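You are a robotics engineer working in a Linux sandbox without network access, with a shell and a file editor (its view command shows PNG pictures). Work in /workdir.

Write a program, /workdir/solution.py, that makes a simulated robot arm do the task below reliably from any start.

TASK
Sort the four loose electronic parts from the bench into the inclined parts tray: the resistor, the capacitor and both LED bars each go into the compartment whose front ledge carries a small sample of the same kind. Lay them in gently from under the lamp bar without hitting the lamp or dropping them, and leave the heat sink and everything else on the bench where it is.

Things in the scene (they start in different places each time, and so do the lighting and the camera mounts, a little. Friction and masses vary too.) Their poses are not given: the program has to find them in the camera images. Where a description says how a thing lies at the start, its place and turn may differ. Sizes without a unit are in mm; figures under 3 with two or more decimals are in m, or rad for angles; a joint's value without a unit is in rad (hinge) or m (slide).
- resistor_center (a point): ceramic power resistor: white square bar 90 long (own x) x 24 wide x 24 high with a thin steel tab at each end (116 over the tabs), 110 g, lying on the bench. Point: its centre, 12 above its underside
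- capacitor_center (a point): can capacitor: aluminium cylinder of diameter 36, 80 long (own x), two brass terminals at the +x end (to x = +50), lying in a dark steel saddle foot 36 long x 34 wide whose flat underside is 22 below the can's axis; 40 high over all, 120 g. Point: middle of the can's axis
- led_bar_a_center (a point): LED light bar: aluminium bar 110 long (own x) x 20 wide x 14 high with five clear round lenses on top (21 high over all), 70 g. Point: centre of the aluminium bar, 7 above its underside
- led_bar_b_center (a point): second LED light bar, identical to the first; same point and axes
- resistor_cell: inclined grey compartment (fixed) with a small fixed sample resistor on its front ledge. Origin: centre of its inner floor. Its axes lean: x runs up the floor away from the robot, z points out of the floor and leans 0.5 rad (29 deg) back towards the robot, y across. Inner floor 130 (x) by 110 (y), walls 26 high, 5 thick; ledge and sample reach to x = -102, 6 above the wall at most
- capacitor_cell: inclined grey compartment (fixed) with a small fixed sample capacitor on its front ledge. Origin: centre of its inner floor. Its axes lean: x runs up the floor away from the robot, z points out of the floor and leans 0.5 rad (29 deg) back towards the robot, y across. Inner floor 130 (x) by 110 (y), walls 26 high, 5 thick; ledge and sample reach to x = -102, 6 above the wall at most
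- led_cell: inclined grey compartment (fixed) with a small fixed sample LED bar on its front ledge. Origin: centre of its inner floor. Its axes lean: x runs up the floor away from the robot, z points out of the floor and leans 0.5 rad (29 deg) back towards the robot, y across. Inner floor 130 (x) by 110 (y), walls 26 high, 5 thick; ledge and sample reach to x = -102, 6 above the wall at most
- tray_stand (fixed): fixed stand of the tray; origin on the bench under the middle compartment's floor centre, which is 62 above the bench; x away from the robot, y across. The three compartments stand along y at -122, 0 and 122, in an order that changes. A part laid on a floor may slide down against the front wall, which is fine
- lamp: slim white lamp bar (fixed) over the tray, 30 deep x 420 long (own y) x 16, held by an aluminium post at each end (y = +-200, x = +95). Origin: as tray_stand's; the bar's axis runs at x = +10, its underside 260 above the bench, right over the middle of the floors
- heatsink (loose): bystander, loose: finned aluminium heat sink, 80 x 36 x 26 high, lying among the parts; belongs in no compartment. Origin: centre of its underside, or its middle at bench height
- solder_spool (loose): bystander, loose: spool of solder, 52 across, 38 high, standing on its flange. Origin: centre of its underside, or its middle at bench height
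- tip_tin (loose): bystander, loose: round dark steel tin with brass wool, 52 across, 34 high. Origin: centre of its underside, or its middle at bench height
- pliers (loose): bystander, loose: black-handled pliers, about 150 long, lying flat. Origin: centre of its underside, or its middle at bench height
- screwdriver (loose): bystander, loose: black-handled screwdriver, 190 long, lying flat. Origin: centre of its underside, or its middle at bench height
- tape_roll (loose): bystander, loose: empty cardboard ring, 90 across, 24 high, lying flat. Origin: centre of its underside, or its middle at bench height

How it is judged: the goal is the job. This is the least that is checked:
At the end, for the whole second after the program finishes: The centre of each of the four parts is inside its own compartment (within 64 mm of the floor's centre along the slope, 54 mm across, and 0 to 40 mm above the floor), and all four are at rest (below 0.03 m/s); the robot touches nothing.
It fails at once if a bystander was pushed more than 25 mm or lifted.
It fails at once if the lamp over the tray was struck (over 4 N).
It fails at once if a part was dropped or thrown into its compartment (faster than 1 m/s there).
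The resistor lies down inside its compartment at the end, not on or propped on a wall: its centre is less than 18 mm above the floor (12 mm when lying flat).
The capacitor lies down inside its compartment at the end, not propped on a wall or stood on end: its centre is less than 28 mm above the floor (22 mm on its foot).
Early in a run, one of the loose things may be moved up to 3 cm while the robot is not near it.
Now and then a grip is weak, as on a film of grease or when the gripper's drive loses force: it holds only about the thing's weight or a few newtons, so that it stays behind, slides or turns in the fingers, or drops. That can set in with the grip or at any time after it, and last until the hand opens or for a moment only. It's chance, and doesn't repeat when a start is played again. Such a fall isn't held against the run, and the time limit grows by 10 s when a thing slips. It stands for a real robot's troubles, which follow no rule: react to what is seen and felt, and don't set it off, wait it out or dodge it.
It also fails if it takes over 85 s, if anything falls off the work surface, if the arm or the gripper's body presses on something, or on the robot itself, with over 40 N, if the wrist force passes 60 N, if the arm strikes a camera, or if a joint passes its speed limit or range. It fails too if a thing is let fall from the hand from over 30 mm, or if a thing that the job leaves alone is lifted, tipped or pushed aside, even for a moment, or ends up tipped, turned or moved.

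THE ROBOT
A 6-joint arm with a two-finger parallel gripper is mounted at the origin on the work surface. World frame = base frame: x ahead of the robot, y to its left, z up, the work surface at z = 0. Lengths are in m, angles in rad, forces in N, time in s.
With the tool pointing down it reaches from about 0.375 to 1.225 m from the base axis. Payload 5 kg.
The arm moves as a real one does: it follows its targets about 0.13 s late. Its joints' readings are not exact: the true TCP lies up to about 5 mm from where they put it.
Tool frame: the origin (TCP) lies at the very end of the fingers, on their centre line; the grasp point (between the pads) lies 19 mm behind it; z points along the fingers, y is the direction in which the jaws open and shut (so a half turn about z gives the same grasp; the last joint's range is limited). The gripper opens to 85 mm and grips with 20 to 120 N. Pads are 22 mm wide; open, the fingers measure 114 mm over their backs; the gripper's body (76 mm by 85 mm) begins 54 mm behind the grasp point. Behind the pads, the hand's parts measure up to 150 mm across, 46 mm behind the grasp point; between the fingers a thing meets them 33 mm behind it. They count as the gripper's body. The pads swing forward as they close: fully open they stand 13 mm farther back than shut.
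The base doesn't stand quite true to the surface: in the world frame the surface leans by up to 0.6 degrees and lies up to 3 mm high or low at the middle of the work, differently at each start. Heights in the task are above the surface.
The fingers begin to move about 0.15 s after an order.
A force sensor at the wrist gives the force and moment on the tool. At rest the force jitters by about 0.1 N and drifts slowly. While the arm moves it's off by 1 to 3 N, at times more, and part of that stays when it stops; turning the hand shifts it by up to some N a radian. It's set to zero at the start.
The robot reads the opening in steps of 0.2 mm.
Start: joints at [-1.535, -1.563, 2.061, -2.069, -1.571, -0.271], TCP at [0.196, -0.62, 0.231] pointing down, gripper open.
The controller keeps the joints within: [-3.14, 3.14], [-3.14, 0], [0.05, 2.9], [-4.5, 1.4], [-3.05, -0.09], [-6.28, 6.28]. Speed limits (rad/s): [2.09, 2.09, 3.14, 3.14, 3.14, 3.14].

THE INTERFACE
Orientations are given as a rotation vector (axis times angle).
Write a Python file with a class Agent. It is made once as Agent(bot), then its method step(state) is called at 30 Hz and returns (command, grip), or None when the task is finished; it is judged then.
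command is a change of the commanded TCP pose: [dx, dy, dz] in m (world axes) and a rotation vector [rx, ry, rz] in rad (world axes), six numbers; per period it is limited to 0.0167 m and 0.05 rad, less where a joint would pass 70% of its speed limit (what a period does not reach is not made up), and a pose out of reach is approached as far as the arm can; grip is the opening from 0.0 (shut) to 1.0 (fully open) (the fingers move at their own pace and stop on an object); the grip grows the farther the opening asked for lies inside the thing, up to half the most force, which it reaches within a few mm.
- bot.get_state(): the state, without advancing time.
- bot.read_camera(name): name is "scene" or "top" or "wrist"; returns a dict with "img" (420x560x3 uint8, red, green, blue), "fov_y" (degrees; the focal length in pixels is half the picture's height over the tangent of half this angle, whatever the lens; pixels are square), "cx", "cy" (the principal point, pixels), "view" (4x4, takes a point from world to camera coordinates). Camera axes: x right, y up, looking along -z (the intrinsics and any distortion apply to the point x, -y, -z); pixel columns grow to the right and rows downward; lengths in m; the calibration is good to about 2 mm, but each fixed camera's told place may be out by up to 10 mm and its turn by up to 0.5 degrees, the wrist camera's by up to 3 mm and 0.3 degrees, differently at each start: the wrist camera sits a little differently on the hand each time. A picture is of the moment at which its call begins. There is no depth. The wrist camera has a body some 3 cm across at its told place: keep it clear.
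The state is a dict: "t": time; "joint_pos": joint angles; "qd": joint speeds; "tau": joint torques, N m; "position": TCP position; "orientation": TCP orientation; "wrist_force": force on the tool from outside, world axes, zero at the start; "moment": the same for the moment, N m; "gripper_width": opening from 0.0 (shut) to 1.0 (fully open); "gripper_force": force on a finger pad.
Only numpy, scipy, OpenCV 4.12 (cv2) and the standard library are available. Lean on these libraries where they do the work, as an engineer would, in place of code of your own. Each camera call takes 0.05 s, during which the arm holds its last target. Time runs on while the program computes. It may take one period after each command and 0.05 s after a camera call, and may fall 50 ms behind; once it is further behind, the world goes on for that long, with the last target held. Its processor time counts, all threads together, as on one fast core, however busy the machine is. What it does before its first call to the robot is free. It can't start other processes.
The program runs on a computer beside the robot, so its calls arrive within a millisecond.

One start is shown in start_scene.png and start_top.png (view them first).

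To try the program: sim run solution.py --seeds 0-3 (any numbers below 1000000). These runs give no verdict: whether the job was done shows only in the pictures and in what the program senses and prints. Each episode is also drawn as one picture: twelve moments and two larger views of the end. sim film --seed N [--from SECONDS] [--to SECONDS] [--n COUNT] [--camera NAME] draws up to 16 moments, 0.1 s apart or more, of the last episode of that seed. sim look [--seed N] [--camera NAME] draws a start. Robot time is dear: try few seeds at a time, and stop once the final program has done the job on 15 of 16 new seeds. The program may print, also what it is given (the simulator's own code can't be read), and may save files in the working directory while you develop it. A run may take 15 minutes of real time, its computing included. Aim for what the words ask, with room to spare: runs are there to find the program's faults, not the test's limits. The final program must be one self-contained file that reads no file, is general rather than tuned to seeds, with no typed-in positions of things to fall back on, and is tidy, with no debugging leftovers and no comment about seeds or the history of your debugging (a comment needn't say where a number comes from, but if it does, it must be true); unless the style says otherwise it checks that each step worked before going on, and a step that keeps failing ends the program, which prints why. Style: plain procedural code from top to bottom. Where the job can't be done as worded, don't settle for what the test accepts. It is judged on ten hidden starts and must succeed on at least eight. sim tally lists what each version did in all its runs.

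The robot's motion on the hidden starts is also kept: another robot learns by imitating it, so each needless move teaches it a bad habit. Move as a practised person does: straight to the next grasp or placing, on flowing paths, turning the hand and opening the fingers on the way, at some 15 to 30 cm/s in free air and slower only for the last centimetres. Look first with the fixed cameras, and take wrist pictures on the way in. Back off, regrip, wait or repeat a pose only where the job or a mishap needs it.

View /workdir/start_scene.png

View /workdir/start_top.png

```bash
cd /workdir; ls -la; sim --help; nproc; python3 -c "import sys,numpy,scipy,cv2;print(sys.version,numpy.__version__,scipy.__version__,cv2.__version__)"
```

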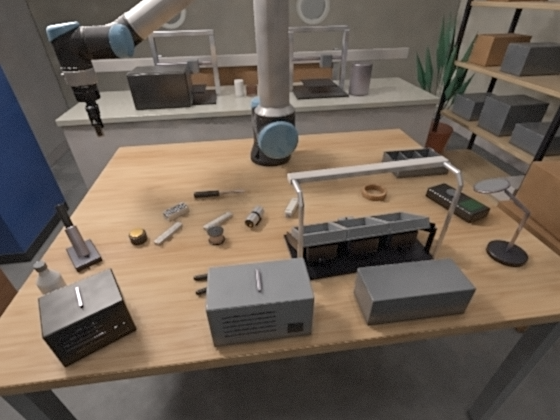

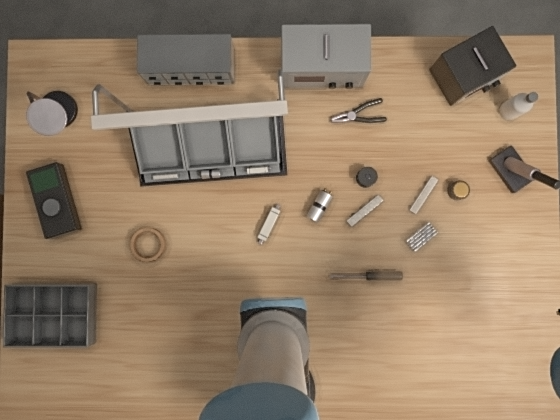

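```text
total 632
drwxr-xr-x  3 agent agent   4096 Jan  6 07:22 .
drwxr-xr-x 23 root  root    4096 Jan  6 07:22 ..
drwxr-xr-x  2 agent agent   4096 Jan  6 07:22 pics
-rw-r--r--  1 agent agent 323875 Jan  1  1970 start_scene.png
-rw-r--r--  1 agent agent 305555 Jan  1  1970 start_top.png
usage: sim [-h] {run,look,film,tally} ...

positional arguments:
  {run,look,film,tally}

options:
  -h, --help            show this help message and exit
4
3.13.15 (main, Aug  5 2026, 12:25:43) [GCC 15.3.0] 2.3.5 1.16.1 4.12.0
```

```bash
cd /workdir; for c in run look film tally; do sim $c --help; done; ls pics; sim tally
```

```text
usage: sim run [-h] [--seeds SEEDS] [--film] program

positional arguments:
  program

options:
  -h, --help     show this help message and exit
  --seeds SEEDS
  --film
usage: sim look [-h] [--seed SEED] [--camera CAMERA]

options:
  -h, --help       show this help message and exit
  --seed SEED
  --camera CAMERA
usage: sim film [-h] [--seed SEED] [--from START] [--to STOP] [--n N]
                [--camera CAMERA]

options:
  -h, --help       show this help message and exit
  --seed SEED
  --from START
  --to STOP
  --n N
  --camera CAMERA
usage: sim tally [-h] [program]

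positional arguments:
  program

options:
  -h, --help  show this help message and exit
no runs yet
```

```bash
cd /workdir; for s in 0 1 2 3; do sim look --seed $s --camera top; done; sim look --seed 0 --camera wrist; sim look --seed 1; ls -la pics
```

```text
picture: /workdir/pics/look_1.png
picture: /workdir/pics/look_2.png
picture: /workdir/pics/look_3.png
picture: /workdir/pics/look_4.png
picture: /workdir/pics/look_5.png
picture: /workdir/pics/look_6.png
total 1892
drwxr-xr-x 2 agent agent   4096 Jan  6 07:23 .
drwxr-xr-x 3 agent agent   4096 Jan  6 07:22 ..
-rw-r--r-- 1 agent agent 308977 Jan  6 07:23 look_1.png
-rw-r--r-- 1 agent agent 315453 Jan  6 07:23 look_2.png
-rw-r--r-- 1 agent agent 313109 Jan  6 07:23 look_3.png
-rw-r--r-- 1 agent agent 313206 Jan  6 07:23 look_4.png
-rw-r--r-- 1 agent agent 336436 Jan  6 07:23 look_5.png
-rw-r--r-- 1 agent agent 327588 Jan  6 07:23 look_6.png
```

```bash
cd /workdir; python3 -c "
import cv2,numpy as np
I=[cv2.imread(f'pics/look_{i}.png') for i in range(1,7)]
cv2.imwrite('m.png',np.vstack([np.hstack(I[:3]),np.hstack(I[3:])]))"
```

View /workdir/m.png

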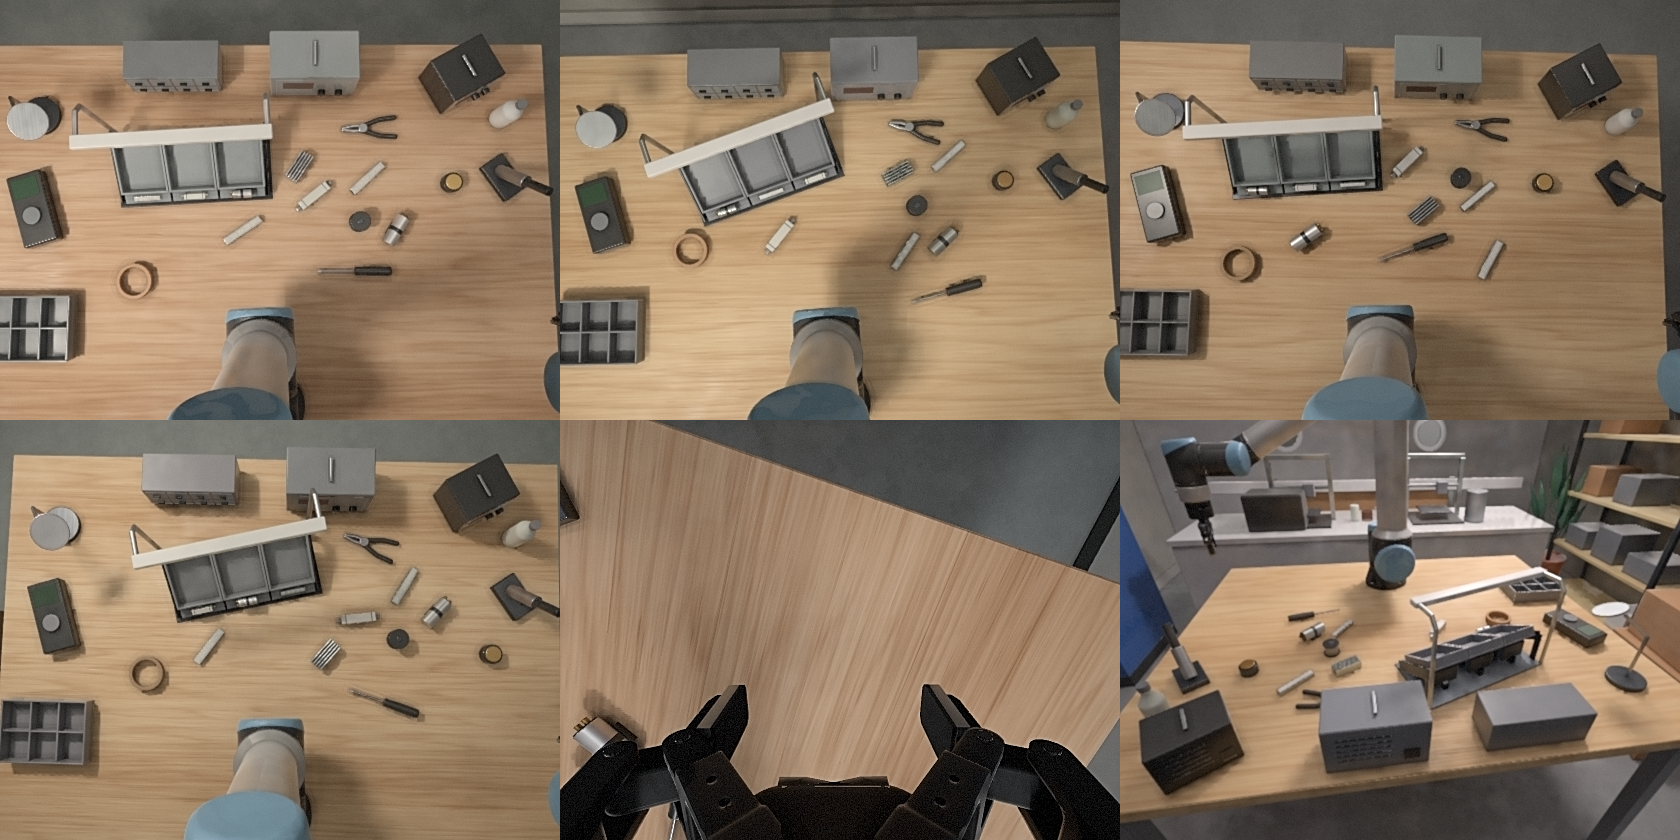

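```bash
mkdir -p /workdir/dev/data; cd /workdir; cat > dev/probe0.py <<'E'
import numpy as np, pickle, time
from scipy.spatial.transform import Rotation as Ro
np.set_printoptions(precision=4,suppress=True,linewidth=150)
class Agent:
    def __init__(s,bot): s.bot=bot
    def step(s,st):
        print(st)
        d={n:s.bot.read_camera(n) for n in('top','scene','wrist')}
        for n in d: print(n,{k:v for k,v in d[n].items() if k!='img'}, '\npose\n',np.linalg.inv(d[n]['view']))
        T=np.eye(4);T[:3,:3]=Ro.from_rotvec(st['orientation']).as_matrix();T[:3,3]=st['position']
        print(T,'\n',np.linalg.inv(T)@np.linalg.inv(d['wrist']['view']))
        d['st']=st
        pickle.dump(d,open('/workdir/dev/data/start_%d.pkl'%(time.time()*1000),'wb'))
        return None
E
sim run dev/probe0.py --seeds 0-1; ls dev/data pics
```

```text
seed 0: ran (1.45 s)
  peaks (forces smoothed over 0.04 s; joint_speed as a share of its limit): {'wrist_N': 0.02, 'joint_speed': 0.0}
  printed:
    {'t': 0.0, 'joint_pos': array([-1.535 , -1.5633,  2.0612, -2.0688, -1.5708, -0.271 ]), 'qd': array([ 0.0004, -0.0002, -0.0011, -0.0003, -0.0007, -0.0003]), 'tau': array([ -0.1701, -41.6631, -41.5306,  -4.1253,  -0.0023,   0.0046]), 'position': array([ 0.1963, -0.6197,  0.2313]), 'orientation': array([ 2.5347, -1.8559,  0.0001]), 'wrist_force': array([0., 0., 0.]), 'moment': array([-0.    , -0.0004,  0.0002]), 'gripper_force': 0.0, 'gripper_width': 1.0006557377049181}
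    top {'fov_y': 48.77384302694975, 'cx': 283.5917383542206, 'cy': 213.35779774958357, 'view': array([[-0.0102, -0.9999, -0.0038, -0.0373],
           [ 0.9963, -0.0105,  0.0855, -0.4923],
           [-0.0856, -0.0029,  0.9963, -1.1832],
           [ 0.    ,  0.    ,  0.    ,  1.    ]])} 
    pose
     [[-0.0102  0.9963 -0.0856  0.3888]
     [-0.9999 -0.0105 -0.0029 -0.0459]
     [-0.0038  0.0855  0.9963  1.2208]
     [ 0.      0.      0.      1.    ]]
    scene {'fov_y': 67.85534470062461, 'cx': 275.99953862571056, 'cy': 205.99855446116635, 'view': array([[ 0.1076,  0.9941,  0.0137, -0.0246],
           [-0.5653,  0.0498,  0.8234,  0.2122],
           [ 0.8178, -0.0963,  0.5674, -1.456 ],
           [ 0.    ,  0.    ,  0.    ,  1.    ]])} 
    pose
     [[ 0.1076 -0.5653  0.8178  1.3134]
     [ 0.9941  0.0498 -0.0963 -0.1264]
     [ 0.0137  0.8234  0.5674  0.6517]
     [ 0.      0.      0.      1.    ]]
    wrist {'fov_y': 71.21175519555109, 'cx': 276.3912106600332, 'cy': 210.35100468504564, 'view': array([[-0.9534, -0.3017, -0.0007, -0.0029],
           [ 0.2893, -0.9136, -0.2858, -0.5864],
           [ 0.0856, -0.2727,  0.9583, -0.5636],
           [ 0.    ,  0.    ,  0.    ,  1.    ]])} 
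    pose
     [[-0.9534  0.2893  0.0856  0.2152]
     [-0.3017 -0.9136 -0.2727 -0.6903]
     [-0.0007 -0.2858  0.9583  0.3725]
     [ 0.      0.      0.      1.    ]]
    [[ 0.302  -0.9533  0.      0.1963]
     [-0.9533 -0.302  -0.0001 -0.6197]
     [ 0.0001  0.     -1.      0.2313]
     [ 0.      0.      0.      1.    ]] 
     [[-0.0003  0.9583  0.2859  0.073 ]
     [ 1.      0.0001  0.0008  0.0033]
     [ 0.0008  0.2859 -0.9583 -0.1412]
     [ 0.      0.      0.      1.    ]]
seed 1: ran (1.45 s)
  peaks (forces smoothed over 0.04 s; joint_speed as a share of its limit): {'wrist_N': 0.02, 'joint_speed': 0.0}
  printed:
    {'t': 0.0, 'joint_pos': array([-1.535 , -1.5633,  2.0612, -2.0688, -1.5708, -0.271 ]), 'qd': array([-0.0004, -0.    , -0.0007,  0.0001,  0.    ,  0.001 ]), 'tau': array([  0.3779, -42.1073, -41.3941,  -4.1113,   0.0274,   0.0108]), 'position': array([ 0.1963, -0.6197,  0.2313]), 'orientation': array([ 2.5347, -1.8559,  0.0001]), 'wrist_force': array([0., 0., 0.]), 'moment': array([0.0046, 0.0031, 0.0017]), 'gripper_force': 0.0, 'gripper_width': 1.0006557377049181}
    top {'fov_y': 48.77384302694975, 'cx': 283.5917383542206, 'cy': 213.35779774958357, 'view': array([[-0.02  , -0.9998, -0.0046, -0.0131],
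           [ 0.996 , -0.0203,  0.0873, -0.4834],
           [-0.0874, -0.0028,  0.9962, -1.1992],
           [ 0.    ,  0.    ,  0.    ,  1.    ]])} 
    pose
     [[-0.02    0.996  -0.0874  0.3764]
     [-0.9998 -0.0203 -0.0028 -0.0264]
     [-0.0046  0.0873  0.9962  1.2368]
     [ 0.      0.      0.      1.    ]]
    scene {'fov_y': 67.85534470062461, 'cx': 275.99953862571056, 'cy': 205.99855446116635, 'view': array([[ 0.1387,  0.9903,  0.0084, -0.0473],
           [-0.5354,  0.0678,  0.8419,  0.2124],
           [ 0.8331, -0.1213,  0.5396, -1.4433],
           [ 0.    ,  0.    ,  0.    ,  1.    ]])} 
    pose
     [[ 0.1387 -0.5354  0.8331  1.3228]
     [ 0.9903  0.0678 -0.1213 -0.1427]
     [ 0.0084  0.8419  0.5396  0.6005]
     [ 0.      0.      0.      1.    ]]
    wrist {'fov_y': 71.21175519555109, 'cx': 276.3912106600332, 'cy': 210.35100468504564, 'view': array([[-0.9534, -0.3017, -0.0007, -0.0028],
           [ 0.2893, -0.9136, -0.2858, -0.5864],
           [ 0.0856, -0.2727,  0.9583, -0.5636],
           [ 0.    ,  0.    ,  0.    ,  1.    ]])} 
    pose
     [[-0.9534  0.2893  0.0856  0.2152]
     [-0.3017 -0.9136 -0.2727 -0.6903]
     [-0.0007 -0.2858  0.9583  0.3725]
     [ 0.      0.      0.      1.    ]]
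    [[ 0.302  -0.9533  0.      0.1963]
     [-0.9533 -0.302  -0.0001 -0.6197]
     [ 0.0001  0.     -1.      0.2313]
     [ 0.      0.      0.      1.    ]] 
     [[-0.0003  0.9583  0.2859  0.073 ]
     [ 1.      0.0001  0.0008  0.0033]
     [ 0.0008  0.2859 -0.9583 -0.1412]
     [ 0.      0.      0.      1.    ]]
2 run
dev/data:
start_1799220229548.pkl
start_1799220229568.pkl

pics:
look_1.png
look_2.png
look_3.png
look_4.png
look_5.png
look_6.png
```

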